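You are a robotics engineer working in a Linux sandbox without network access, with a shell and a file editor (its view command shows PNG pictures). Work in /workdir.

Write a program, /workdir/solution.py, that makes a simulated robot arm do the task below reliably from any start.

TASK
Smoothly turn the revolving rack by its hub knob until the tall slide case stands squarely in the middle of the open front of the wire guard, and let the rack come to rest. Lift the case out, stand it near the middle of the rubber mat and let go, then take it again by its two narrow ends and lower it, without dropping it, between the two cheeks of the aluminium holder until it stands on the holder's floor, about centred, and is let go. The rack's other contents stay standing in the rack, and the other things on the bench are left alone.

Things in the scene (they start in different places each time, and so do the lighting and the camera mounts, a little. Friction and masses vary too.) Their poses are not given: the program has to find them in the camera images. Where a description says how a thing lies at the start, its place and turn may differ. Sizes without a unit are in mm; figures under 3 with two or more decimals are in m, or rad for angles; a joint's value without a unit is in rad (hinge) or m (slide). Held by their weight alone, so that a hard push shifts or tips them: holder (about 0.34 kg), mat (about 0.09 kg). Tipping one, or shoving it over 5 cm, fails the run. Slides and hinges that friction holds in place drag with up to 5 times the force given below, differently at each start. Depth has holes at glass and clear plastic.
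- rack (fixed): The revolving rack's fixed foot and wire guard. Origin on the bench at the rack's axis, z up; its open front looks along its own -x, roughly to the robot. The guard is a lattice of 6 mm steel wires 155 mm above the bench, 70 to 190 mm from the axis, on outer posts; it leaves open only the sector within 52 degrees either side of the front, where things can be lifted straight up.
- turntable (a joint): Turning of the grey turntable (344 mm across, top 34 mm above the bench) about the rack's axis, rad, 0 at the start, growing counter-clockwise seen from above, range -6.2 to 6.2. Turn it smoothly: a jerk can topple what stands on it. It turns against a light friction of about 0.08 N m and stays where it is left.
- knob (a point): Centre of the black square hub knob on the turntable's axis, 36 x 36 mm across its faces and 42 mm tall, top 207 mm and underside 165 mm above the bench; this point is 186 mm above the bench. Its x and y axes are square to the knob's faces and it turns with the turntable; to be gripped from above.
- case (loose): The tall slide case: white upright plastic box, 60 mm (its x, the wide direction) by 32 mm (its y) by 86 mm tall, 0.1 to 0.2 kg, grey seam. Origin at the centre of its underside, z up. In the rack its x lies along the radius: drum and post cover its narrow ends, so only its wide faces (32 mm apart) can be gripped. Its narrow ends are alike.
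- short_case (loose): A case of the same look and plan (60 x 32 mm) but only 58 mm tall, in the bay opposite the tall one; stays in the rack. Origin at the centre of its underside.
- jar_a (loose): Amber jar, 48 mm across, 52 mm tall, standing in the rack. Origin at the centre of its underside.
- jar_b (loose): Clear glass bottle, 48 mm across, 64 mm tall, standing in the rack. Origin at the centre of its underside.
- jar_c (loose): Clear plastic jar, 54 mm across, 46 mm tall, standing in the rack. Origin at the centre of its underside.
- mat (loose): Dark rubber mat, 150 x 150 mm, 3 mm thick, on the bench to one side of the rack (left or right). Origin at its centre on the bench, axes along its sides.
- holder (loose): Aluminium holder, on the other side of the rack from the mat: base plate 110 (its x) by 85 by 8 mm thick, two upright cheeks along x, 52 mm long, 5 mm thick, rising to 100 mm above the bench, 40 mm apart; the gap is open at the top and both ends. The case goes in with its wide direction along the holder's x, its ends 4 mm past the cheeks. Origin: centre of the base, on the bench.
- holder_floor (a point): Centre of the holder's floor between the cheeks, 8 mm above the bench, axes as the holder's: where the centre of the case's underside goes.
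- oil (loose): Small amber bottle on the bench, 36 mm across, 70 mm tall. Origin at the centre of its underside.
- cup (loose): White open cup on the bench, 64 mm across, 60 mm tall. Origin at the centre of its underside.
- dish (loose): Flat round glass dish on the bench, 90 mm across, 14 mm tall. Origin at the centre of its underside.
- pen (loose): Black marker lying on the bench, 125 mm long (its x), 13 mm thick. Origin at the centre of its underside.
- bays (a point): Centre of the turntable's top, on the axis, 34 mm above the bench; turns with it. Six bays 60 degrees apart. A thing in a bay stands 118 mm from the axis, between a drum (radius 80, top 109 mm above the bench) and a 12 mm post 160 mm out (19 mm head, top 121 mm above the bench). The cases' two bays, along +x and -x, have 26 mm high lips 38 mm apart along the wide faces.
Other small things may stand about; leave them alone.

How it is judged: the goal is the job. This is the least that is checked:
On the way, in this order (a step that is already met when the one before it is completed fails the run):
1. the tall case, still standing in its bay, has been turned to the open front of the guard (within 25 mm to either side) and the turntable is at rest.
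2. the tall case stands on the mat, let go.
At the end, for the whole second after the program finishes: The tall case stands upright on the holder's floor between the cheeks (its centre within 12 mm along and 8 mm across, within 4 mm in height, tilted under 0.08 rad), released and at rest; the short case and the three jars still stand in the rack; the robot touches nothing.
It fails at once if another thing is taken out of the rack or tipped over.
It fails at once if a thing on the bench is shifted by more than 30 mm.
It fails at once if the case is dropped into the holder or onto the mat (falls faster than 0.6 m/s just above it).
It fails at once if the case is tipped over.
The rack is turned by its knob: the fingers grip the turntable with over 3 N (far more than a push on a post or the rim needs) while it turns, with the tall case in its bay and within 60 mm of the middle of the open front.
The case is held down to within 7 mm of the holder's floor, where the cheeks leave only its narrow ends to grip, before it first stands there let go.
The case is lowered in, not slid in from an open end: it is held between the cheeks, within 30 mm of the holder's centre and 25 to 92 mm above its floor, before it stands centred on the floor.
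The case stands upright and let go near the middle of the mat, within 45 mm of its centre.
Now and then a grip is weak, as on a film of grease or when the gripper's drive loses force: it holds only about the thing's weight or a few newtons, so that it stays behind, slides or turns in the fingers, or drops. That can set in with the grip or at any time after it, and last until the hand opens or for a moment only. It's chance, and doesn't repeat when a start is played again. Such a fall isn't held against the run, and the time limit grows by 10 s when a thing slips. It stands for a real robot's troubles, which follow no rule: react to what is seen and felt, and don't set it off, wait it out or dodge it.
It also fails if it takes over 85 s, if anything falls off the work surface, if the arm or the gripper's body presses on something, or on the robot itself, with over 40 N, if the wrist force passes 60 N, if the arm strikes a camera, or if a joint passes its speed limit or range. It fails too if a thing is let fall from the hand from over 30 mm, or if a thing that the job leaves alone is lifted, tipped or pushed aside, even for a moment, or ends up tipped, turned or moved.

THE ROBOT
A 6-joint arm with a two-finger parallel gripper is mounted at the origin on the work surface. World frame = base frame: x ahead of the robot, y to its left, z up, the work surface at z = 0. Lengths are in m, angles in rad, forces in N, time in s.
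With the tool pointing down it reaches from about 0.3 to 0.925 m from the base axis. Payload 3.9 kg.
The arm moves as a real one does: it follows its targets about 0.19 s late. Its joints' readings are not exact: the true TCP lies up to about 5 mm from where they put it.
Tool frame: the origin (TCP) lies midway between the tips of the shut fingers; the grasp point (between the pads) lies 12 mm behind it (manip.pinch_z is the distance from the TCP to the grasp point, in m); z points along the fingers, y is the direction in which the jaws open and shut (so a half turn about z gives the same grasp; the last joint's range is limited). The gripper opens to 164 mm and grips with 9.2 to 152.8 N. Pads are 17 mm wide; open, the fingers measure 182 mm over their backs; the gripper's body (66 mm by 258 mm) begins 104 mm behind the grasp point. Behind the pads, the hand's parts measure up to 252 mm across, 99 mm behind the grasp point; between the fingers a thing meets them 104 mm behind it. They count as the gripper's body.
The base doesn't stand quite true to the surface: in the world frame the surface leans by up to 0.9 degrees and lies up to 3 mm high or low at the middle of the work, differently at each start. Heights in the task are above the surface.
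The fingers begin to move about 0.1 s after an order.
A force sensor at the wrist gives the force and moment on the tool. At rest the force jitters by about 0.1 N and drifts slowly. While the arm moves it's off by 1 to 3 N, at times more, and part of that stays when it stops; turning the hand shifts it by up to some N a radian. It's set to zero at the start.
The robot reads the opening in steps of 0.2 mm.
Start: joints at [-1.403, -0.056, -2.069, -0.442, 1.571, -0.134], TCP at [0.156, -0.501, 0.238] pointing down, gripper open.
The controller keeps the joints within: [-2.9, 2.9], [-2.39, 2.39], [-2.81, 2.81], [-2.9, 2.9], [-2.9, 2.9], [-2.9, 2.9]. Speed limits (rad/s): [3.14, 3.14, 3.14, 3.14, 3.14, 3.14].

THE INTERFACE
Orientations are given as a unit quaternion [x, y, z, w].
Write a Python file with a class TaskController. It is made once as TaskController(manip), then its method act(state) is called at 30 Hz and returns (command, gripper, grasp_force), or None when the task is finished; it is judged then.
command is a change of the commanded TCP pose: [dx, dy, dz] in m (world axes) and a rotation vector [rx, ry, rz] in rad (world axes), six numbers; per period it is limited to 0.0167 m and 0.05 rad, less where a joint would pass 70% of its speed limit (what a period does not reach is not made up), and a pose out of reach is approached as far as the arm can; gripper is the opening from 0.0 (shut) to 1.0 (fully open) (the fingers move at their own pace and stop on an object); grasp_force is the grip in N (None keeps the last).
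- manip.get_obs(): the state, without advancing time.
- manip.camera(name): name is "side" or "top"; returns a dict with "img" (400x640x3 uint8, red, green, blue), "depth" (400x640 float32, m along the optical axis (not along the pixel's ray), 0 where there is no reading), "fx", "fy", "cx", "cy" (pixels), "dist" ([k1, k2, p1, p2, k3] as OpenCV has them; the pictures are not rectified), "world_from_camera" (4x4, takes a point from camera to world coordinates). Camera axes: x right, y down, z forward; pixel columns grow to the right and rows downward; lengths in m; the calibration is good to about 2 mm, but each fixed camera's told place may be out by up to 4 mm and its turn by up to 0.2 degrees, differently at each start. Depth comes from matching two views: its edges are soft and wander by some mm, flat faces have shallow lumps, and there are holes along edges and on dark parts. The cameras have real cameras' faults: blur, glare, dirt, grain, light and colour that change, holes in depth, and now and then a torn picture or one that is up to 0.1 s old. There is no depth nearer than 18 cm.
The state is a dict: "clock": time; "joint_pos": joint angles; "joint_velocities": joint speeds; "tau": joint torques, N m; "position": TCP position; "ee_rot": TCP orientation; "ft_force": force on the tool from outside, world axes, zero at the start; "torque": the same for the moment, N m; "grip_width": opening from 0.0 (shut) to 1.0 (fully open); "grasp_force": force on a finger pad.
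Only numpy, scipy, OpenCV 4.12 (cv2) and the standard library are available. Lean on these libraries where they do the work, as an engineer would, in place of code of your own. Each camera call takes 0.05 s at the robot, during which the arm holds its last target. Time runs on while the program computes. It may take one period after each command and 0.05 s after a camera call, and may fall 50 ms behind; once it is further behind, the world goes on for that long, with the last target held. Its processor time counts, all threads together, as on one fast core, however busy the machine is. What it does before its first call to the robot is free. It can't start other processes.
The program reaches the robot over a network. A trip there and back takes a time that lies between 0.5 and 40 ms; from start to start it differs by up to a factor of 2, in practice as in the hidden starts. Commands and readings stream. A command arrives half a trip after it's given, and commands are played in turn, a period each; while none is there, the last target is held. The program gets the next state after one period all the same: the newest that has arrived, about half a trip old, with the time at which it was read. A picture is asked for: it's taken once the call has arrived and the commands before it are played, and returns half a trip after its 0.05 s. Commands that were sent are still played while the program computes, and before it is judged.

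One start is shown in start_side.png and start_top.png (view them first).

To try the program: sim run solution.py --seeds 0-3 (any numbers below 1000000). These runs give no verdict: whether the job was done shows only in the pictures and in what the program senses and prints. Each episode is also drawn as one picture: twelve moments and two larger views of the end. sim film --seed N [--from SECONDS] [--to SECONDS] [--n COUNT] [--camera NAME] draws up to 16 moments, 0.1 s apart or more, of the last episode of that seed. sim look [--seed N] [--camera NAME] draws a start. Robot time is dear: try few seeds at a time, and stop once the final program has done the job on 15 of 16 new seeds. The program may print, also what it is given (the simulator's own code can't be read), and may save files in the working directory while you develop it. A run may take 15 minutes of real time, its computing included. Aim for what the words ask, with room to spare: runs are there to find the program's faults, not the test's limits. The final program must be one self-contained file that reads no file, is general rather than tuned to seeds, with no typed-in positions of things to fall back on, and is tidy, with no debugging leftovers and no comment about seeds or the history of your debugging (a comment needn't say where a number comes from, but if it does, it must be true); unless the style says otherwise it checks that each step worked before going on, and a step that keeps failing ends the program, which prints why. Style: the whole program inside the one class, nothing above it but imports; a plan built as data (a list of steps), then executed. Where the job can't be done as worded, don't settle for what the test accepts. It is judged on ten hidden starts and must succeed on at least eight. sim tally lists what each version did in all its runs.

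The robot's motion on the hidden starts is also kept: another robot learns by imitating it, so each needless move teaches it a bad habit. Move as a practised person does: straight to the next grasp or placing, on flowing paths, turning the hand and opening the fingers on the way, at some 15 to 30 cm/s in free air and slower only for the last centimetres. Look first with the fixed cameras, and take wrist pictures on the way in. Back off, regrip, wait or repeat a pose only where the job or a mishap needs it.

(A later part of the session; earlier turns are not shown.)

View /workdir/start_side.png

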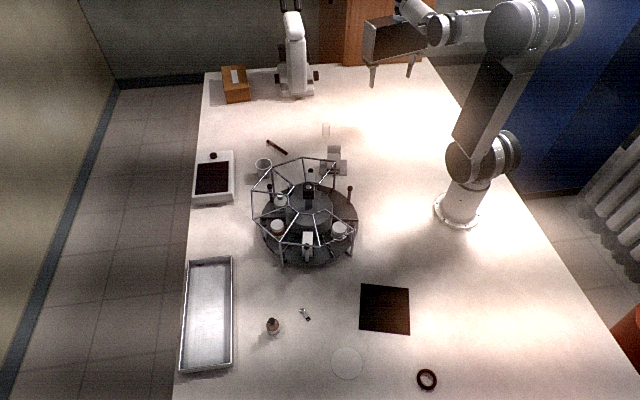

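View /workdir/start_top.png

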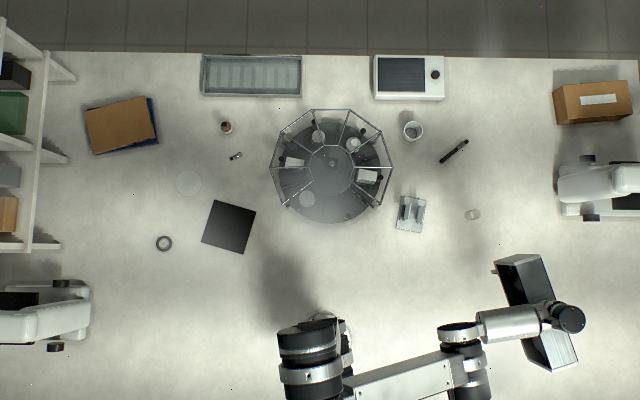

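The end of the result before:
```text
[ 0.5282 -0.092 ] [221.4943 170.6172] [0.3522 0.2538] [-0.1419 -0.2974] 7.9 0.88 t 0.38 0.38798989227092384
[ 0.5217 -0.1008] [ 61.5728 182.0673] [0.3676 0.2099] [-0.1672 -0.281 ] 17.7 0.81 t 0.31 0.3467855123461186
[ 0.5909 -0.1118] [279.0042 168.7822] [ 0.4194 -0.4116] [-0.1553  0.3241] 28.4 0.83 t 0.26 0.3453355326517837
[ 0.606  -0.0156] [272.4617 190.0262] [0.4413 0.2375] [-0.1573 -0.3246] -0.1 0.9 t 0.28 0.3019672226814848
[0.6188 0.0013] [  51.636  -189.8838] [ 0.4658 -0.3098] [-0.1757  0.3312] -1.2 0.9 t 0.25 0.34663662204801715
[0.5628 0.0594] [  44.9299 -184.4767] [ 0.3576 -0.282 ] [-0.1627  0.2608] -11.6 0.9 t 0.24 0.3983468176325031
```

```bash
cd /workdir; cat > dev/wrap.py <<'E'

import pickle, time
Base=TaskController
class Tap:
    def __init__(s,m,o): s.m=m; s.o=o; s.pinch_z=m.pinch_z
    def get_obs(s): return s.m.get_obs()
    def camera(s,n):
        c=s.m.camera(n); s.o.shots.append((n,s.o.state['clock'],getattr(s.o,'step_name',''),c)); return c
class TaskController(Base):
    def __init__(s,m):
        s.shots=[]; s.log=[]; Base.__init__(s,Tap(m,s)); s.last=None; s.marks=[]
    def act(s,st):
        try: out=Base.act(s,st)
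        except Exception:
            import traceback; print(traceback.format_exc()); out=None
        if s.step_name!=s.last: s.last=s.step_name; s.marks.append('%s@%.1f'%(s.last,st['clock']))
        if hasattr(s,'sent'): s.log.append((s.step_name,st,s.pose.copy(),s.measured(),s.grip_force))
        if out is None:
            f='/workdir/data/r_%d.pkl'%(time.time_ns()//1000%10**10); print(f,' '.join(s.marks))
            keep={k:v for k,v in s.__dict__.items() if isinstance(v,(np.ndarray,float,int))}
            pickle.dump((s.log,s.shots,keep),open(f,'wb'))
        return out
E
cat > dev/go.sh <<'E'
cd /workdir; cat solution.py dev/wrap.py $2 > dev/run.py; sim run dev/run.py --seeds $1 --film
E
cat > dev/pl.py <<'E'
import pickle,sys,numpy as np,cv2
def plot(f,t0=0,t1=99,out='/workdir/dev/o.png'):
    log,shots,k=pickle.load(open(f,'rb'))
    log=[l for l in log if t0<=l[1]['clock']<=t1]
    t=np.array([l[1]['clock'] for l in log]); c=np.array([l[2] for l in log]); m=np.array([l[3] for l in log])
    G=[('force',np.array([l[1]['ft_force'] for l in log])),('torque',np.array([l[1]['torque'] for l in log])),('cmd-meas mm',np.clip((c-m)[:,:3]*1e3,-6,6)),('z, width mm',np.c_[m[:,2],m[:,4]]*1e3),('grip',np.array([[l[1]['grasp_force'],l[4]] for l in log])),('yaw',np.c_[c[:,3],m[:,3]]),('speed',np.linalg.norm(np.gradient(m[:,:3],axis=0),axis=1)[:,None]*30)]
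    W,H=1500,180; im=np.full((H*len(G),W,3),255,np.uint8); X=60+(t-t[0])/(t[-1]-t[0])*(W-70)
    for i,(n,y) in enumerate(G):
        lo,hi=y.min(),y.max()+1e-9; Y=lambda v:i*H+H-10-(v-lo)/(hi-lo)*(H-25)
        for v in np.linspace(lo,hi,5): cv2.line(im,(60,int(Y(v))),(W,int(Y(v))),(225,)*3); cv2.putText(im,'%.2f'%v,(0,int(Y(v))),0,.4,(0,0,0))
        for j in range(y.shape[1]): cv2.polylines(im,[np.c_[X,Y(y[:,j])].astype(np.int32)],False,[(0,0,220),(0,160,0),(220,0,0)][j],1,cv2.LINE_AA)
        cv2.putText(im,n,(70,i*H+12),0,.5,(0,0,0))
    for s in range(int(t[0])+1,int(t[-1])+1):
        x=int(np.interp(s,t,X)); cv2.line(im,(x,0),(x,len(im)),(220,)*3); cv2.putText(im,str(s),(x,len(im)-1),0,.4,(0,0,0))
    cv2.imwrite(out,im)
if __name__=='__main__': plot(sys.argv[1],*map(float,sys.argv[2:]))
E
bash dev/go.sh 0; python3 dev/pl.py $(ls -t data/r_*|head -1); ls pics
```

View /workdir/dev/o.png

```text
seed 0: ran (33.53 s, 0.31 s of it while the program computed)
  peaks (forces smoothed over 0.04 s; joint_speed as a share of its limit): {'wrist_N': 15.11, 'joint_speed': 0.4}
  printed:
    shift [ 0.00068574 -0.00158561  0.        ] bay err 0.0333346101781952
    /workdir/data/r_7946805176.pkl grip knob@0.0 turn rack@5.8 grip case@10.1 mat@13.5 regrip@17.9 carry@22.0 lower@26.5 leave@30.2
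seed 0 drawn, picture: /workdir/pics/film_7_0.png
1 run
film_7_0.png
```

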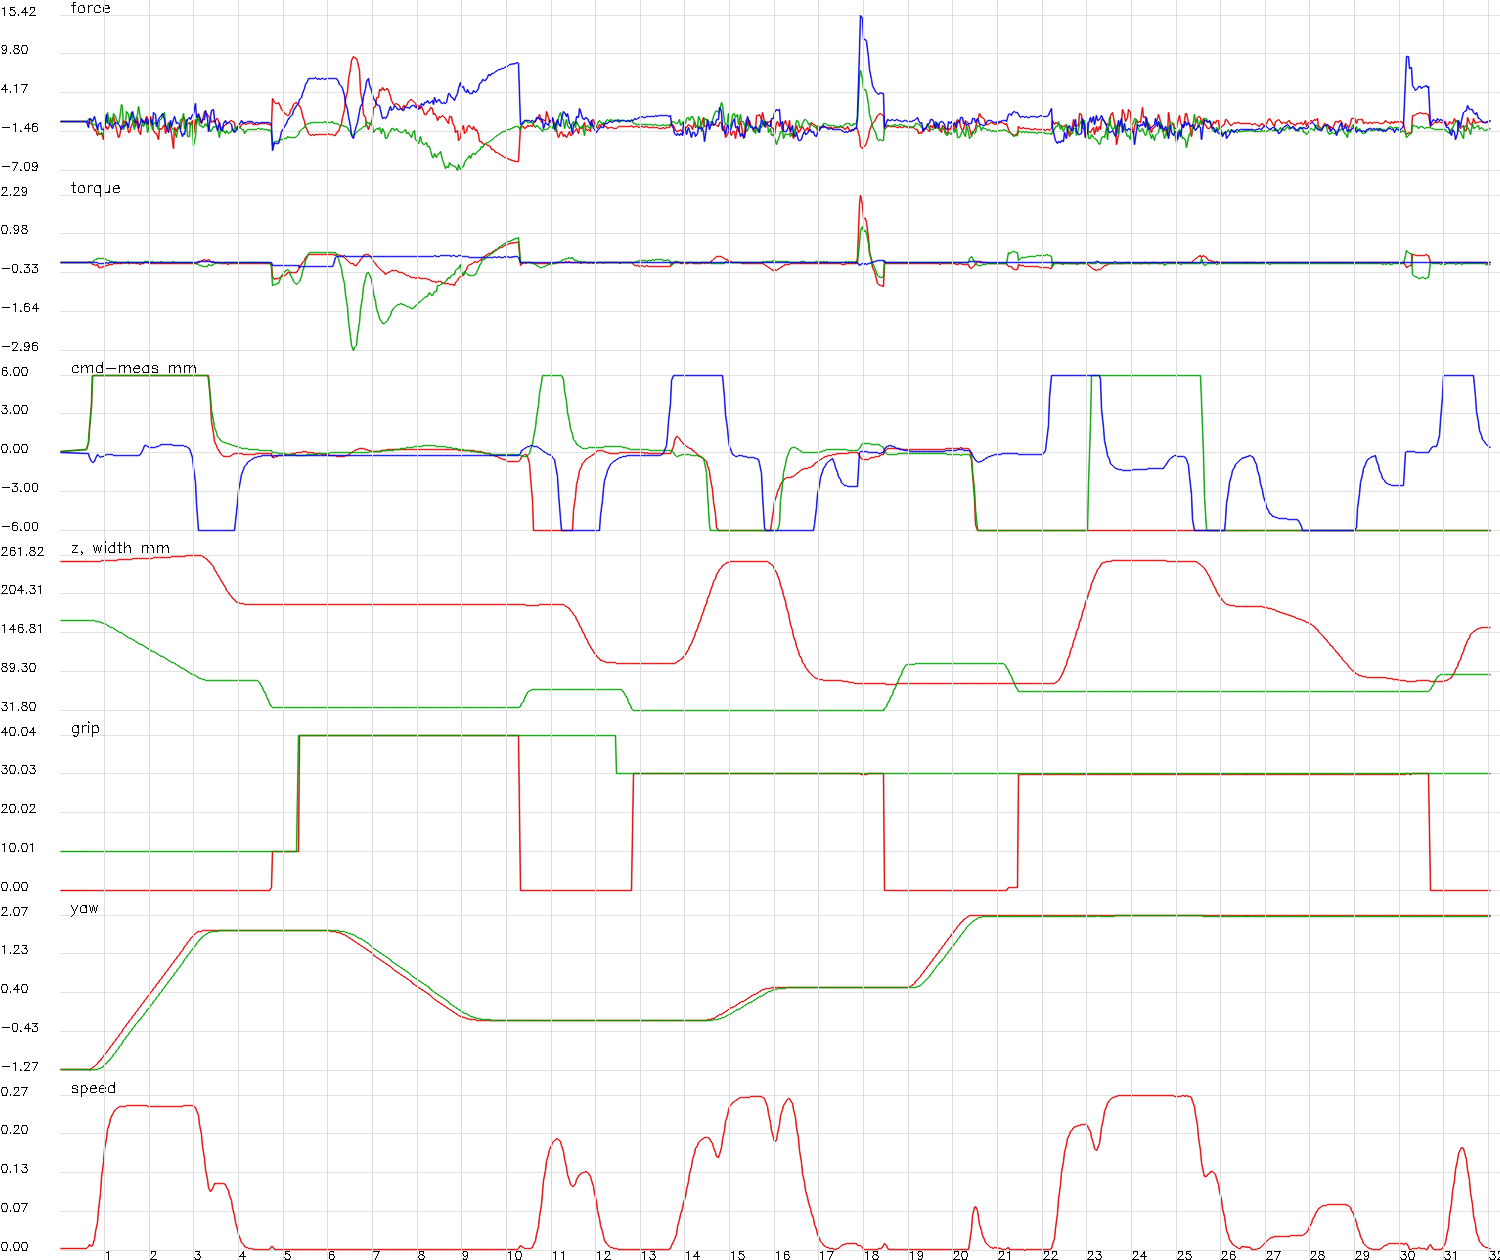

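View /workdir/pics/film_7_0.png

```bash
cd /workdir; python3 - <<'E'
import pickle,numpy as np,glob
np.set_printoptions(precision=2,suppress=True,linewidth=200)
log,shots,k=pickle.load(open(glob.glob('data/r_*')[0],'rb'))
for n,st,c,m,g in log:
    t=st['clock']
    if 4.5<t<5.6 or 17.7<t<18.4 or 30<t<30.5 or (int(t*30)%15==0): print('%.2f'%t,(c-m)[:4]*1e3,m[:3]*1e3,'w%.1f'%(m[4]*1e3),st['ft_force'],st['torque'],st['joint_pos'][5].round(2))
E
```

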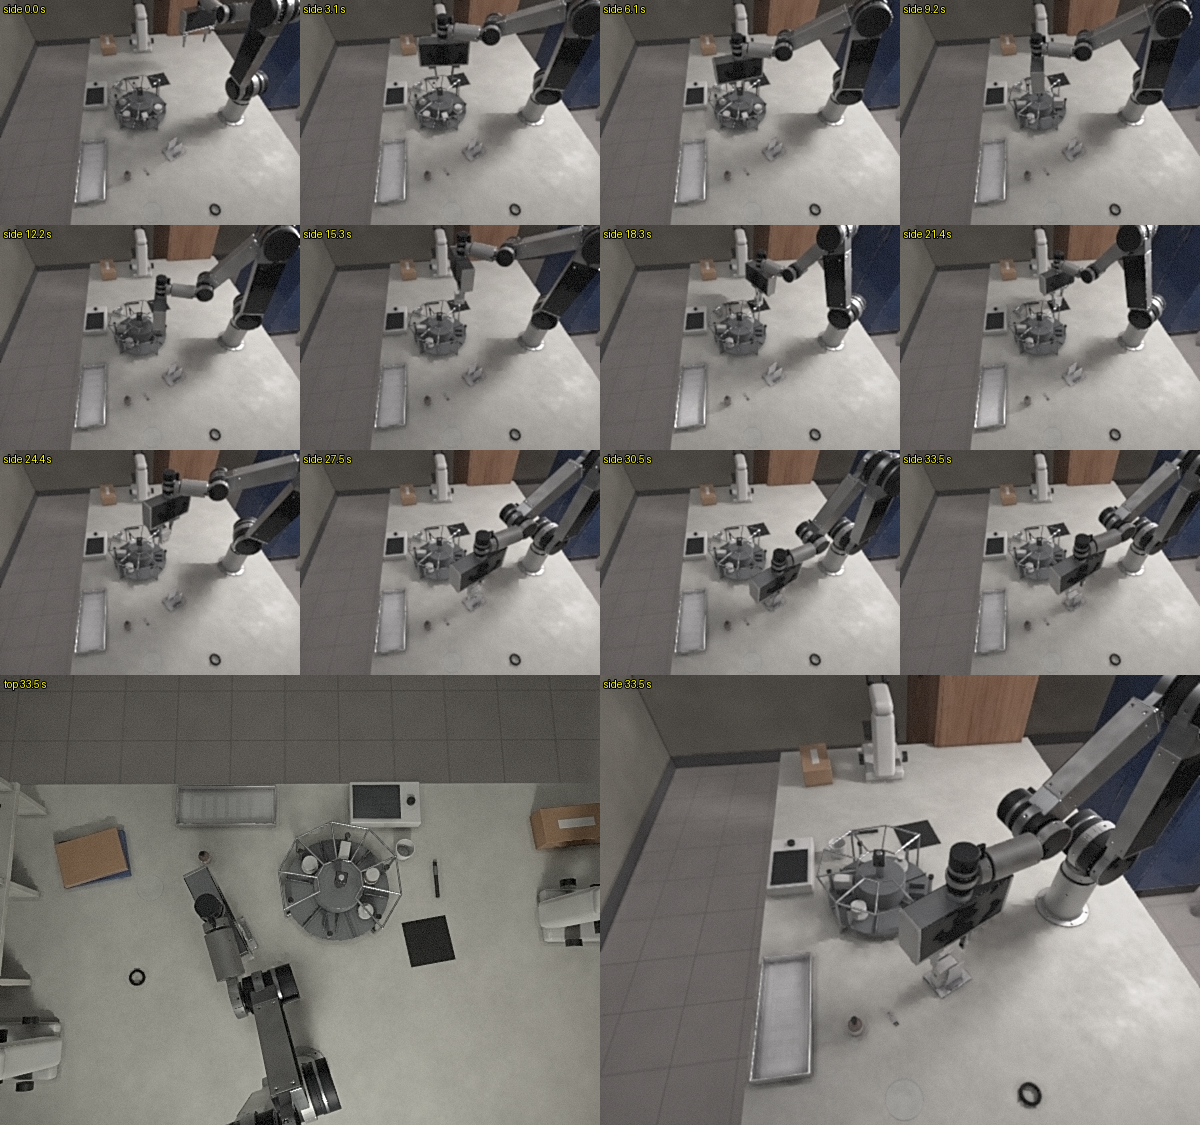

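```text
0.00 [0.04 0.04 0.   0.3 ] [ 155.54 -498.74  251.74] w163.9 [0. 0. 0.] [-0. -0.  0.] -0.13
1.00 [ 33.54  31.13  -0.22 231.25] [ 171.77 -485.67  253.13] w159.9 [-1.06 -0.7  -1.05] [-0.13  0.13 -0.02] -0.21
1.03 [ 35.14  32.63  -0.18 242.57] [ 176.38 -481.64  253.24] w158.8 [-0.81  0.13  0.93] [-0.1   0.1  -0.01] -0.23
1.50 [ 38.87  36.69  -0.24 272.26] [ 259.74 -408.35  255.35] w141.1 [ 0.02  1.41 -0.13] [-0.    0.01  0.  ] -0.6
1.53 [ 38.86  36.7   -0.23 272.34] [ 265.97 -402.84  255.49] w139.7 [-1.66  1.02 -0.86] [-0.01  0.02  0.01] -0.62
2.00 [ 39.38  36.02   0.41 272.47] [ 352.54 -324.8   256.9 ] w122.0 [-0.72 -0.55  0.27] [-0.02  0.03  0.01] -0.98
2.03 [ 39.39  36.04   0.37 272.46] [ 358.75 -319.29  257.09] w120.7 [0.62 0.22 0.3 ] [-0.02  0.02  0.01] -1.01
2.50 [ 39.85  35.93   0.59 272.47] [ 445.37 -241.84  258.92] w103.0 [-1.73 -0.91 -0.8 ] [-0.03  0.01  0.01] -1.37
2.53 [ 39.86  35.95   0.58 272.48] [ 451.58 -236.33  259.08] w101.7 [-4.03 -1.27  0.21] [-0.03  0.02  0.01] -1.4
3.00 [ 37.58  34.63  -1.16 259.38] [ 539.03 -159.35  261.62] w84.0 [-1.79 -3.51  0.95] [-0.04 -0.01  0.02] -1.79
3.03 [ 35.8   33.05  -2.32 247.19] [ 545.21 -153.87  261.75] w82.6 [ 0.19 -2.17  2.57] [-0.02 -0.02  0.01] -1.82
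3.50 [  0.53   1.53 -25.15   8.02] [ 590.44 -113.5   236.52] w75.0 [ 0.33 -0.6  -0.8 ] [-0.01 -0.02  0.02] -2.04
3.53 [  0.28   1.24 -25.19   5.76] [ 590.69 -113.22  232.69] w75.0 [ 0.43 -0.98 -1.31] [-0.01 -0.01  0.02] -2.04
4.00 [-0.05  0.4  -2.92  0.23] [ 591.02 -112.37  190.92] w75.0 [-0.99 -0.84 -0.68] [-0.03  0.    0.01] -2.04
4.03 [-0.07  0.37 -2.2   0.18] [ 591.04 -112.34  190.2 ] w75.0 [-0.75 -0.91 -0.2 ] [-0.03  0.    0.01] -2.04
4.50 [-0.08  0.18 -0.29 -0.03] [ 591.05 -112.16  188.29] w69.9 [-0.3  -1.18 -0.15] [-0.04 -0.    0.02] -2.04
4.53 [-0.07  0.18 -0.27 -0.03] [ 591.04 -112.15  188.27] w65.8 [-0.4  -1.1  -0.24] [-0.04  0.    0.01] -2.04
4.57 [-0.06  0.18 -0.25 -0.02] [ 591.03 -112.15  188.25] w61.1 [-0.3  -1.2  -0.19] [-0.04 -0.01  0.01] -2.04
4.60 [-0.06  0.18 -0.24 -0.03] [ 591.03 -112.15  188.24] w56.4 [-0.28 -1.15 -0.19] [-0.04 -0.01  0.01] -2.04
4.63 [-0.05  0.17 -0.22 -0.03] [ 591.02 -112.14  188.22] w51.5 [-0.37 -1.14 -0.13] [-0.03 -0.    0.01] -2.04
4.67 [-0.05  0.17 -0.21 -0.02] [ 591.02 -112.15  188.21] w46.6 [-0.43 -1.33 -0.23] [-0.04  0.    0.01] -2.04
4.70 [-0.04  0.17 -0.2  -0.03] [ 591.02 -112.14  188.2 ] w41.6 [-0.46 -1.17 -0.12] [-0.04 -0.    0.01] -2.04
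4.73 [-0.04  0.16 -0.2  -0.02] [ 591.01 -112.14  188.2 ] w36.7 [-0.69 -1.62 -0.53] [-0.06 -0.14  0.01] -2.04
4.77 [-0.39  0.03 -0.27 -0.02] [ 591.4  -112.03  188.27] w36.1 [ 3.27 -3.58 -4.3 ] [-0.48 -0.77 -0.09] -2.04
4.80 [-0.36  0.01 -0.26 -0.04] [ 591.39 -112.03  188.26] w36.1 [ 2.7  -2.94 -3.11] [-0.57 -0.74 -0.09] -2.04
4.83 [-0.33 -0.01 -0.27 -0.03] [ 591.39 -112.03  188.27] w36.1 [ 2.62 -2.99 -3.31] [-0.55 -0.73 -0.09] -2.04
4.87 [-0.3  -0.03 -0.26 -0.04] [ 591.39 -112.03  188.26] w36.1 [ 2.61 -2.98 -3.26] [-0.53 -0.71 -0.09] -2.04
4.90 [-0.27 -0.05 -0.27 -0.03] [ 591.4  -112.03  188.27] w36.1 [ 2.66 -2.91 -3.29] [-0.53 -0.7  -0.09] -2.04
4.93 [-0.24 -0.06 -0.26 -0.03] [ 591.4  -112.03  188.26] w36.1 [ 2.12 -2.71 -2.21] [-0.49 -0.55 -0.09] -2.04
4.97 [-0.22 -0.08 -0.26 -0.03] [ 591.4  -112.03  188.26] w36.1 [ 1.72 -2.67 -1.53] [-0.46 -0.44 -0.09] -2.04
5.00 [-0.21 -0.09 -0.26 -0.03] [ 591.4  -112.03  188.26] w36.1 [ 1.39 -2.6  -1.04] [-0.43 -0.37 -0.08] -2.04
5.03 [-0.19 -0.11 -0.26 -0.03] [ 591.4  -112.03  188.26] w36.1 [ 1.15 -2.56 -0.72] [-0.42 -0.31 -0.09] -2.04
5.07 [-0.18 -0.12 -0.25 -0.04] [ 591.4  -112.03  188.25] w36.1 [ 0.94 -2.53 -0.34] [-0.4  -0.25 -0.09] -2.04
5.10 [-0.16 -0.13 -0.25 -0.03] [ 591.4  -112.03  188.25] w36.1 [ 0.81 -2.22  0.03] [-0.33 -0.22 -0.08] -2.04
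5.13 [-0.15 -0.14 -0.26 -0.04] [ 591.4  -112.03  188.26] w36.1 [ 0.98 -2.32  0.47] [-0.34 -0.3  -0.09] -2.04
5.17 [-0.13 -0.15 -0.25 -0.04] [ 591.4  -112.03  188.25] w36.1 [ 1.54 -2.38  0.71] [-0.33 -0.43 -0.09] -2.04
5.20 [-0.1  -0.16 -0.25 -0.03] [ 591.4  -112.03  188.25] w36.1 [ 1.96 -2.36  0.93] [-0.35 -0.54 -0.1 ] -2.04
5.23 [-0.07 -0.17 -0.25 -0.04] [ 591.4  -112.03  188.25] w36.1 [ 2.39 -2.37  1.5 ] [-0.34 -0.64 -0.09] -2.04
5.27 [-0.04 -0.19 -0.25 -0.04] [ 591.39 -112.03  188.25] w36.1 [ 2.7  -2.35  1.97] [-0.33 -0.72 -0.1 ] -2.04
5.30 [-0.01 -0.2  -0.24 -0.04] [ 591.39 -112.03  188.24] w36.1 [ 2.74 -2.25  2.33] [-0.34 -0.74 -0.09] -2.04
5.33 [ 0.02 -0.2  -0.24 -0.04] [ 591.39 -112.04  188.24] w36.1 [ 2.33 -1.99  2.62] [-0.24 -0.66 -0.09] -2.04
5.37 [ 0.02 -0.21 -0.25 -0.03] [ 591.42 -112.03  188.25] w35.8 [ 2.26 -1.49  3.12] [-0.1  -0.63 -0.15] -2.04
5.40 [ 0.04 -0.21 -0.25 -0.02] [ 591.42 -112.04  188.25] w35.8 [ 1.49 -1.24  3.39] [-0.06 -0.48 -0.15] -2.04
5.43 [ 0.05 -0.21 -0.25 -0.02] [ 591.42 -112.04  188.25] w35.8 [ 0.8  -1.11  4.03] [ 0.   -0.3  -0.14] -2.04
5.47 [ 0.05 -0.2  -0.24 -0.03] [ 591.42 -112.04  188.24] w35.8 [-0.08 -0.91  4.75] [ 0.06 -0.11 -0.15] -2.04
5.50 [ 0.04 -0.2  -0.24 -0.03] [ 591.43 -112.04  188.24] w35.8 [-0.8  -0.58  5.26] [ 0.17  0.06 -0.14] -2.04
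5.53 [ 0.03 -0.19 -0.24 -0.03] [ 591.43 -112.04  188.24] w35.8 [-1.35 -0.39  5.79] [ 0.23  0.22 -0.14] -2.04
5.57 [ 0.01 -0.18 -0.24 -0.03] [ 591.43 -112.04  188.24] w35.8 [-1.79 -0.3   6.14] [ 0.27  0.3  -0.14] -2.04
6.00 [-0.19 -0.05 -0.24 -2.84] [ 591.43 -112.04  188.24] w35.8 [-1.85 -0.19  6.22] [ 0.27  0.33 -0.14] -2.04
6.03 [-0.2  -0.04 -0.24 -4.77] [ 591.43 -112.04  188.24] w35.8 [-1.91 -0.19  6.18] [ 0.27  0.34 -0.14] -2.04
6.50 [ -0.08   0.01  -0.26 -96.91] [ 591.48 -112.03  188.26] w35.8 [ 7.66 -1.57 -0.81] [-0.04 -2.51  0.21] -1.98
6.53 [  -0.01    0.     -0.26 -104.79] [ 591.5  -112.02  188.26] w35.8 [ 8.83 -1.9  -2.09] [-0.04 -2.81  0.2 ] -1.97
7.00 [   0.09    0.06   -0.25 -147.57] [ 591.96 -112.06  188.25] w35.8 [ 0.6  -0.68  3.89] [ 0.11 -0.78  0.21] -1.69
7.03 [   0.09    0.06   -0.25 -147.8 ] [ 591.99 -112.06  188.25] w35.8 [ 2.05 -1.68  3.24] [ 0.04 -1.05  0.21] -1.67
7.50 [   0.22    0.21   -0.26 -148.2 ] [ 592.45 -112.25  188.26] w35.8 [ 2.46 -1.29  2.33] [-0.27 -1.5   0.21] -1.34
7.53 [   0.21    0.23   -0.26 -148.21] [ 592.48 -112.27  188.26] w35.8 [ 2.61 -1.11  2.04] [-0.28 -1.44  0.2 ] -1.32
8.00 [   0.25    0.46   -0.26 -148.08] [ 592.84 -112.6   188.26] w35.8 [ 1.87 -3.01  1.99] [-0.52 -1.42  0.21] -0.99
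8.03 [   0.25    0.47   -0.26 -148.07] [ 592.87 -112.63  188.26] w35.8 [ 2.33 -3.19  1.73] [-0.52 -1.37  0.21] -0.97
8.50 [   0.25    0.49   -0.26 -148.24] [ 593.11 -113.05  188.26] w35.8 [ 0.64 -4.64  3.16] [-0.64 -0.77  0.21] -0.65
8.53 [   0.25    0.49   -0.25 -148.26] [ 593.12 -113.09  188.25] w35.8 [ 0.53 -4.46  2.74] [-0.64 -0.73  0.23] -0.62
9.00 [   0.16    0.21   -0.25 -118.06] [ 593.19 -113.56  188.25] w35.8 [-1.37 -6.68  4.92] [-0.44 -0.29  0.2 ] -0.31
9.03 [   0.15    0.19   -0.25 -111.05] [ 593.19 -113.59  188.25] w35.8 [-0.66 -6.58  5.02] [-0.44 -0.42  0.21] -0.29
9.50 [ -0.02  -0.04  -0.24 -11.95] [ 593.17 -113.85  188.24] w35.8 [-3.42 -3.38  5.96] [0.19 0.12 0.18] -0.13
9.53 [-0.04 -0.06 -0.24 -9.14] [ 593.17 -113.85  188.24] w35.8 [-3.21 -3.25  5.94] [0.23 0.16 0.18] -0.13
10.00 [-0.62 -0.18 -0.23 -1.31] [ 593.18 -113.87  188.23] w35.8 [-5.26 -1.35  7.95] [0.6  0.67 0.18] -0.12
10.03 [-0.67 -0.18 -0.23 -1.3 ] [ 593.17 -113.88  188.23] w35.8 [-5.4  -1.17  7.97] [0.61 0.71 0.19] -0.12
10.51 [-0.81 -0.05  0.48 -0.54] [ 592.48 -113.84  187.52] w60.0 [-0.75 -0.16  0.08] [-0.01  0.    0.  ] -0.12
11.01 [-39.26   8.13  -0.26   0.78] [ 554.04 -106.54  188.26] w62.0 [-0.21 -0.72  0.05] [-0.03 -0.04  0.01] -0.13
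11.51 [ -4.53   1.04 -26.73   0.67] [480.44 -91.62 173.52] w62.0 [-1.59 -0.03 -0.42] [0.01 0.11 0.01] -0.14
12.01 [  0.04   0.36 -11.06   0.73] [475.87 -90.94 112.1 ] w62.0 [-0.95 -0.7  -1.67] [-0.02  0.01  0.  ] -0.14
12.51 [-0.04  0.48 -0.45  0.73] [475.96 -91.06 101.45] w62.0 [-0.84  0.22 -0.07] [-0.    0.01  0.01] -0.14
13.01 [-0.03  0.21 -0.2   0.18] [475.95 -90.79 101.2 ] w31.8 [-0.79 -0.55  0.55] [-0.12  0.06  0.01] -0.14
13.51 [-0.05  0.19 -0.1   0.12] [475.97 -90.77 101.2 ] w31.8 [-0.96 -0.52  0.82] [-0.13  0.08  0.01] -0.14
14.01 [ 0.51 -0.14 26.81 -0.24] [475.41 -90.44 114.36] w31.8 [-0.97 -0.38 -1.26] [-0.01 -0.01  0.  ] -0.15
14.51 [-1.   -3.12 40.    4.13] [476.46 -90.14 196.89] w31.8 [-0.51  0.07  0.21] [-0.01 -0.    0.  ] -0.15
15.01 [-10.14 -54.86   0.46 113.5 ] [ 466.56 -149.06  251.54] w31.8 [-1.53 -1.02 -1.6 ] [ 0.04 -0.    0.  ] -0.4
15.51 [-10.43 -56.88  -0.41 117.6 ] [ 444.36 -277.83  252.41] w31.8 [-0.78 -0.7  -0.86] [-0.02  0.01  0.01] -0.91
16.01 [ -3.77 -15.79 -42.61  32.07] [ 424.19 -397.39  240.96] w31.8 [-1.92 -2.31  1.29] [-0.24  0.04  0.02] -1.34
16.51 [ -1.64   0.3  -35.49  -1.39] [ 422.07 -413.48  125.76] w31.8 [-0.57  0.17 -1.63] [-0.04  0.01  0.01] -1.4
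17.01 [-0.59  0.01 -2.46 -0.81] [ 421.02 -413.19   77.46] w31.8 [-0.74 -1.14 -1.38] [-0.04  0.02  0.01] -1.4
17.51 [-0.1   0.23 -2.31 -0.14] [ 420.52 -413.41   74.91] w31.8 [-0.94 -0.85 -1.41] [-0.05  0.02  0.01] -1.4
17.71 [-0.03  0.17 -2.64 -0.14] [ 420.46 -413.35   72.84] w31.8 [-1.51 -0.56 -1.28] [-0.03  0.02  0.01] -1.4
17.74 [-0.02  0.17 -2.64 -0.13] [ 420.45 -413.35   72.44] w31.8 [-1.41 -0.55 -1.22] [-0.02  0.02  0.02] -1.4
17.77 [-0.02  0.16 -2.65 -0.13] [ 420.44 -413.34   72.05] w31.8 [-1.17 -0.33 -1.32] [-0.03  0.02  0.02] -1.4
17.81 [-0.01  0.16 -2.65 -0.14] [ 420.44 -413.34   71.65] w31.8 [-1.05 -0.54 -1.06] [-0.02  0.02  0.01] -1.4
17.84 [-0.01  0.17 -2.66 -0.13] [ 420.44 -413.35   71.26] w31.8 [-0.89 -0.25 -1.07] [-0.03  0.02  0.02] -1.4
17.88 [-0.02  0.17 -2.66 -0.13] [ 420.45 -413.35   70.86] w31.8 [-1.25  0.45  0.76] [ 0.17 -0.01  0.01] -1.4
17.91 [-0.24  0.29  0.   -0.13] [ 420.66 -413.47   70.76] w31.8 [-2.27  6.35 10.2 ] [ 1.97  0.66 -0.09] -1.4
17.94 [-0.41  0.46  0.05 -0.15] [ 420.84 -413.64   70.7 ] w31.8 [-3.71  7.42 15.42] [ 2.29  1.1  -0.07] -1.4
17.98 [-0.54  0.67  0.06 -0.15] [ 420.97 -413.85   70.69] w31.8 [-4.02  6.14 14.87] [ 1.96  1.21 -0.04] -1.4
18.01 [-0.56  0.7   0.05 -0.14] [ 420.99 -413.88   70.71] w31.8 [-3.6   4.63 11.8 ] [ 1.5   1.07 -0.05] -1.4
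18.04 [-0.56  0.7   0.05 -0.14] [ 420.99 -413.88   70.71] w31.8 [-3.48  4.57 11.82] [ 1.5   1.07 -0.05] -1.4
18.07 [-0.55  0.69  0.05 -0.15] [ 420.98 -413.87   70.71] w31.8 [-3.14  4.21 11.53] [ 1.37  0.98 -0.05] -1.4
18.11 [-0.51  0.67  0.03 -0.14] [ 420.93 -413.85   70.72] w31.8 [-2.22  2.41  9.25] [ 0.81  0.63 -0.04] -1.4
18.14 [-0.45  0.66  0.01 -0.14] [ 420.88 -413.84   70.74] w31.8 [-1.4   0.92  7.52] [ 0.38  0.31 -0.02] -1.4
18.18 [-0.41  0.66 -0.   -0.14] [ 420.84 -413.84   70.76] w31.8 [-0.59 -0.04  6.  ] [0.06 0.09 0.  ] -1.4
18.21 [-0.38  0.65 -0.02 -0.15] [ 420.81 -413.83   70.77] w31.8 [-0.4  -0.77  5.18] [-0.16 -0.04  0.02] -1.4
18.24 [-0.36  0.64 -0.02 -0.15] [ 420.78 -413.82   70.78] w31.8 [-0.05 -1.39  4.56] [-0.31 -0.16  0.03] -1.4
18.27 [-0.34  0.64 -0.03 -0.15] [ 420.77 -413.82   70.79] w31.8 [ 0.25 -1.64  4.29] [-0.43 -0.24  0.04] -1.4
18.31 [-0.31  0.62 -0.04 -0.15] [ 420.74 -413.8    70.79] w31.8 [ 0.86 -2.6   4.02] [-0.7  -0.42  0.06] -1.4
18.34 [-0.27  0.59 -0.04 -0.15] [ 420.7  -413.77   70.8 ] w31.8 [ 1.   -2.77  3.87] [-0.75 -0.48  0.07] -1.4
18.38 [-0.23  0.53 -0.04 -0.16] [ 420.65 -413.71   70.8 ] w31.8 [ 1.1  -2.67  4.14] [-0.78 -0.49  0.07] -1.4
18.51 [ 0.27 -0.09  0.44 -0.13] [ 420.16 -413.09   70.32] w36.9 [-0.85 -0.57 -0.23] [-0.03 -0.    0.01] -1.4
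19.01 [ 0.24 -0.07  0.13 12.92] [ 420.19 -413.11   70.63] w99.4 [-0.85 -0.75 -0.08] [-0.03  0.01  0.01] -1.4
19.51 [  0.23  -0.06   0.08 262.19] [ 420.19 -413.12   70.68] w100.1 [-0.63 -1.24  0.32] [-0.03  0.01  0.01] -1.69
20.01 [  0.31  -0.15   0.17 270.28] [ 420.11 -413.03   70.59] w100.1 [-0.49 -1.02 -0.67] [-0.04  0.01  0.01] -2.32
20.51 [-5.55 -4.39 -0.65 90.66] [ 425.98 -408.79   71.41] w100.1 [-0.87 -1.61 -0.16] [-0.03 -0.04  0.03] -2.86
21.51 [-13.9  -11.36  -0.13  31.44] [ 434.32 -401.82   70.89] w59.8 [-1.   -1.43  0.57] [-0.09  0.14  0.02] -2.9
22.01 [-13.91 -11.37  -0.13  31.41] [ 434.33 -401.81   70.89] w59.8 [-1.23 -1.66  0.74] [-0.16  0.24  0.01] -2.9
22.51 [-13.82 -11.9   42.11  31.33] [ 434.25 -401.28   93.89] w59.8 [-0.62 -1.09 -1.64] [-0.01 -0.04  0.02] -2.9
23.01 [-14.64  -6.21  42.31  31.32] [ 435.21 -401.62  198.08] w59.8 [-1.65 -0.26 -1.43] [-0.03 -0.04  0.  ] -2.9
23.51 [-13.95  44.57  -0.57  21.71] [ 437.57 -332.96  252.57] w59.8 [-0.66  0.6  -1.59] [-0.04 -0.03  0.02] -2.82
24.01 [-14.25  45.26  -1.36  21.41] [ 441.3  -199.96  253.36] w59.8 [-0.68 -0.68 -1.31] [-0.01 -0.04  0.01] -2.62
24.51 [-14.4   45.21  -1.25  21.41] [444.87 -66.21 253.25] w59.8 [-0.88 -2.83 -0.55] [-0.   -0.04  0.01] -2.35
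25.01 [-13.01  45.23  -0.25  21.39] [446.9   67.46 252.25] w59.8 [-1.11 -3.04 -1.53] [-0.01 -0.04  0.02] -2.06
25.51 [-13.8   14.57 -17.17  21.1 ] [450.2  195.8  249.83] w59.8 [ 0.75 -0.85 -0.58] [ 0.21 -0.03  0.01] -1.79
26.01 [-14.81 -11.66 -11.77  23.25] [451.21 222.39 196.81] w59.8 [-0.98 -1.45 -1.71] [ 0.01 -0.03  0.01] -1.73
27.00 [-14.29 -11.7   -3.87  30.23] [450.69 222.43 184.  ] w59.8 [-0.66 -1.4  -0.78] [ 0.   -0.04  0.01] -1.73
27.03 [-14.29 -11.69  -4.23  30.26] [450.69 222.43 183.54] w59.8 [-0.29 -1.49 -0.72] [ 0.   -0.04  0.01] -1.73
27.50 [-14.22 -11.7   -5.15  30.27] [450.62 222.44 173.09] w59.8 [-0.08 -0.75 -0.5 ] [ 0.01 -0.04  0.01] -1.73
27.53 [-14.22 -11.71  -5.16  30.27] [450.63 222.44 172.28] w59.8 [ 0.07 -1.19 -0.82] [ 0.01 -0.03  0.01] -1.73
28.00 [-14.32 -11.74 -11.53  30.28] [450.73 222.47 159.92] w59.8 [-0.05 -1.2  -0.55] [-0.   -0.03  0.02] -1.73
28.03 [-14.35 -11.74 -12.67  30.29] [450.75 222.48 158.49] w59.8 [ 0.15 -1.06 -0.21] [-0.   -0.03  0.01] -1.73
28.50 [-14.31 -11.74 -16.5   30.31] [450.71 222.48 125.46] w59.8 [-1.13 -1.7  -1.05] [ 0.   -0.04  0.01] -1.73
28.53 [-14.31 -11.75 -16.51  30.31] [450.71 222.48 122.85] w59.8 [-0.75 -1.82 -1.13] [-0.01 -0.04  0.02] -1.73
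29.00 [-14.19 -11.7   -7.42  30.33] [450.59 222.43  87.53] w59.8 [ 0.49 -1.36 -0.86] [-0.   -0.04  0.01] -1.72
29.03 [-14.16 -11.69  -5.78  30.33] [450.56 222.42  85.79] w59.8 [-0.32 -0.78 -1.62] [ 0.01 -0.03  0.01] -1.72
29.50 [-14.29 -11.75  -0.64  30.29] [450.69 222.49  80.24] w59.8 [-0.24 -1.11 -1.16] [-0.01 -0.04  0.01] -1.72
29.53 [-14.29 -11.75  -1.01  30.29] [450.69 222.48  80.21] w59.8 [-0.25 -1.12 -1.36] [-0.   -0.04  0.01] -1.72
30.00 [-14.23 -11.69  -2.57  30.36] [450.64 222.43  76.17] w59.8 [-0.23 -1.1  -1.42] [ 0.01 -0.04  0.01] -1.72
30.03 [-14.23 -11.68  -2.57  30.37] [450.64 222.42  75.77] w59.8 [-0.08 -1.63 -1.13] [-0.02 -0.04  0.01] -1.72
30.07 [-14.22 -11.7   -2.57  30.34] [450.63 222.44  75.37] w59.8 [-0.12 -1.42 -0.98] [-0.01 -0.04  0.01] -1.72
30.10 [-14.22 -11.72  -2.57  30.31] [450.62 222.45  74.97] w59.8 [-0.48 -1.55 -0.59] [-0.01 -0.03  0.01] -1.72
30.13 [-14.51 -11.82   0.    30.3 ] [450.92 222.55  74.86] w59.8 [-1.65 -1.65  6.2 ] [-0.08  0.24  0.02] -1.72
30.17 [-14.89 -11.95   0.05  30.27] [451.29 222.68  74.81] w59.8 [-1.88 -2.36  9.36] [-0.17  0.41  0.01] -1.72
30.20 [-15.2  -12.06   0.08  30.25] [451.6  222.79  74.79] w59.8 [-1.61 -2.12  9.35] [-0.13  0.35  0.02] -1.72
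30.23 [-15.24 -12.07   0.07  30.25] [451.64 222.81  74.8 ] w59.8 [-1.8  -1.82  7.66] [-0.09  0.3   0.01] -1.72
30.27 [-15.24 -12.07   0.07  30.25] [451.64 222.81  74.8 ] w59.8 [-1.64 -1.71  7.87] [-0.09  0.3   0.02] -1.72
30.30 [-15.21 -12.07   0.05  30.25] [451.61 222.8   74.81] w59.8 [ 0.77 -0.67  5.12] [ 0.26 -0.41  0.01] -1.72
30.33 [-15.13 -12.04   0.04  30.26] [451.53 222.78  74.82] w59.8 [ 0.83 -0.7   4.69] [ 0.26 -0.48  0.01] -1.72
30.37 [-15.02 -12.01   0.04  30.26] [451.43 222.74  74.83] w59.8 [ 0.95 -0.72  4.4 ] [ 0.25 -0.48  0.  ] -1.72
30.40 [-14.92 -11.97   0.03  30.26] [451.33 222.71  74.83] w59.8 [ 1.13 -0.72  4.7 ] [ 0.25 -0.5   0.01] -1.72
30.43 [-14.81 -11.93   0.03  30.27] [451.21 222.67  74.84] w59.8 [ 1.13 -1.12  4.99] [ 0.25 -0.53  0.  ] -1.72
30.47 [-14.7  -11.9    0.02  30.27] [451.11 222.63  74.84] w59.8 [ 1.22 -0.79  5.03] [ 0.25 -0.53  0.01] -1.72
30.50 [-14.63 -11.88   0.01  30.27] [451.03 222.61  74.85] w59.8 [ 1.12 -0.74  4.77] [ 0.25 -0.51  0.01] -1.72
30.53 [-14.57 -11.86   0.01  30.27] [450.97 222.59  74.86] w59.8 [ 1.11 -0.9   5.06] [ 0.24 -0.51  0.01] -1.72
31.00 [-13.71 -11.57   7.07  30.29] [450.12 222.31  74.66] w84.9 [-0.15 -1.13  0.08] [-0.   -0.06  0.01] -1.72
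31.03 [-13.52 -11.51  10.64  30.29] [449.93 222.24  74.89] w84.9 [ 0.01 -1.26 -0.48] [-0.   -0.07  0.01] -1.72
31.50 [-14.1  -12.27  23.54  30.27] [450.51 223.01 130.45] w85.1 [-1.38 -0.62  1.5 ] [-0.   -0.03  0.01] -1.72
31.53 [-14.14 -12.34  19.16  30.27] [450.55 223.07 135.43] w85.1 [ 0.47 -0.96  2.33] [-0.   -0.04  0.  ] -1.72
32.00 [-13.91 -11.8    0.45  30.25] [450.32 222.53 154.42] w85.1 [-0.07 -1.23 -0.09] [-0.01 -0.05  0.01] -1.73
32.03 [-13.95 -11.77   0.37  30.29] [450.35 222.51 154.49] w85.1 [-0.05 -1.13  0.05] [-0.01 -0.05  0.01] -1.73
```

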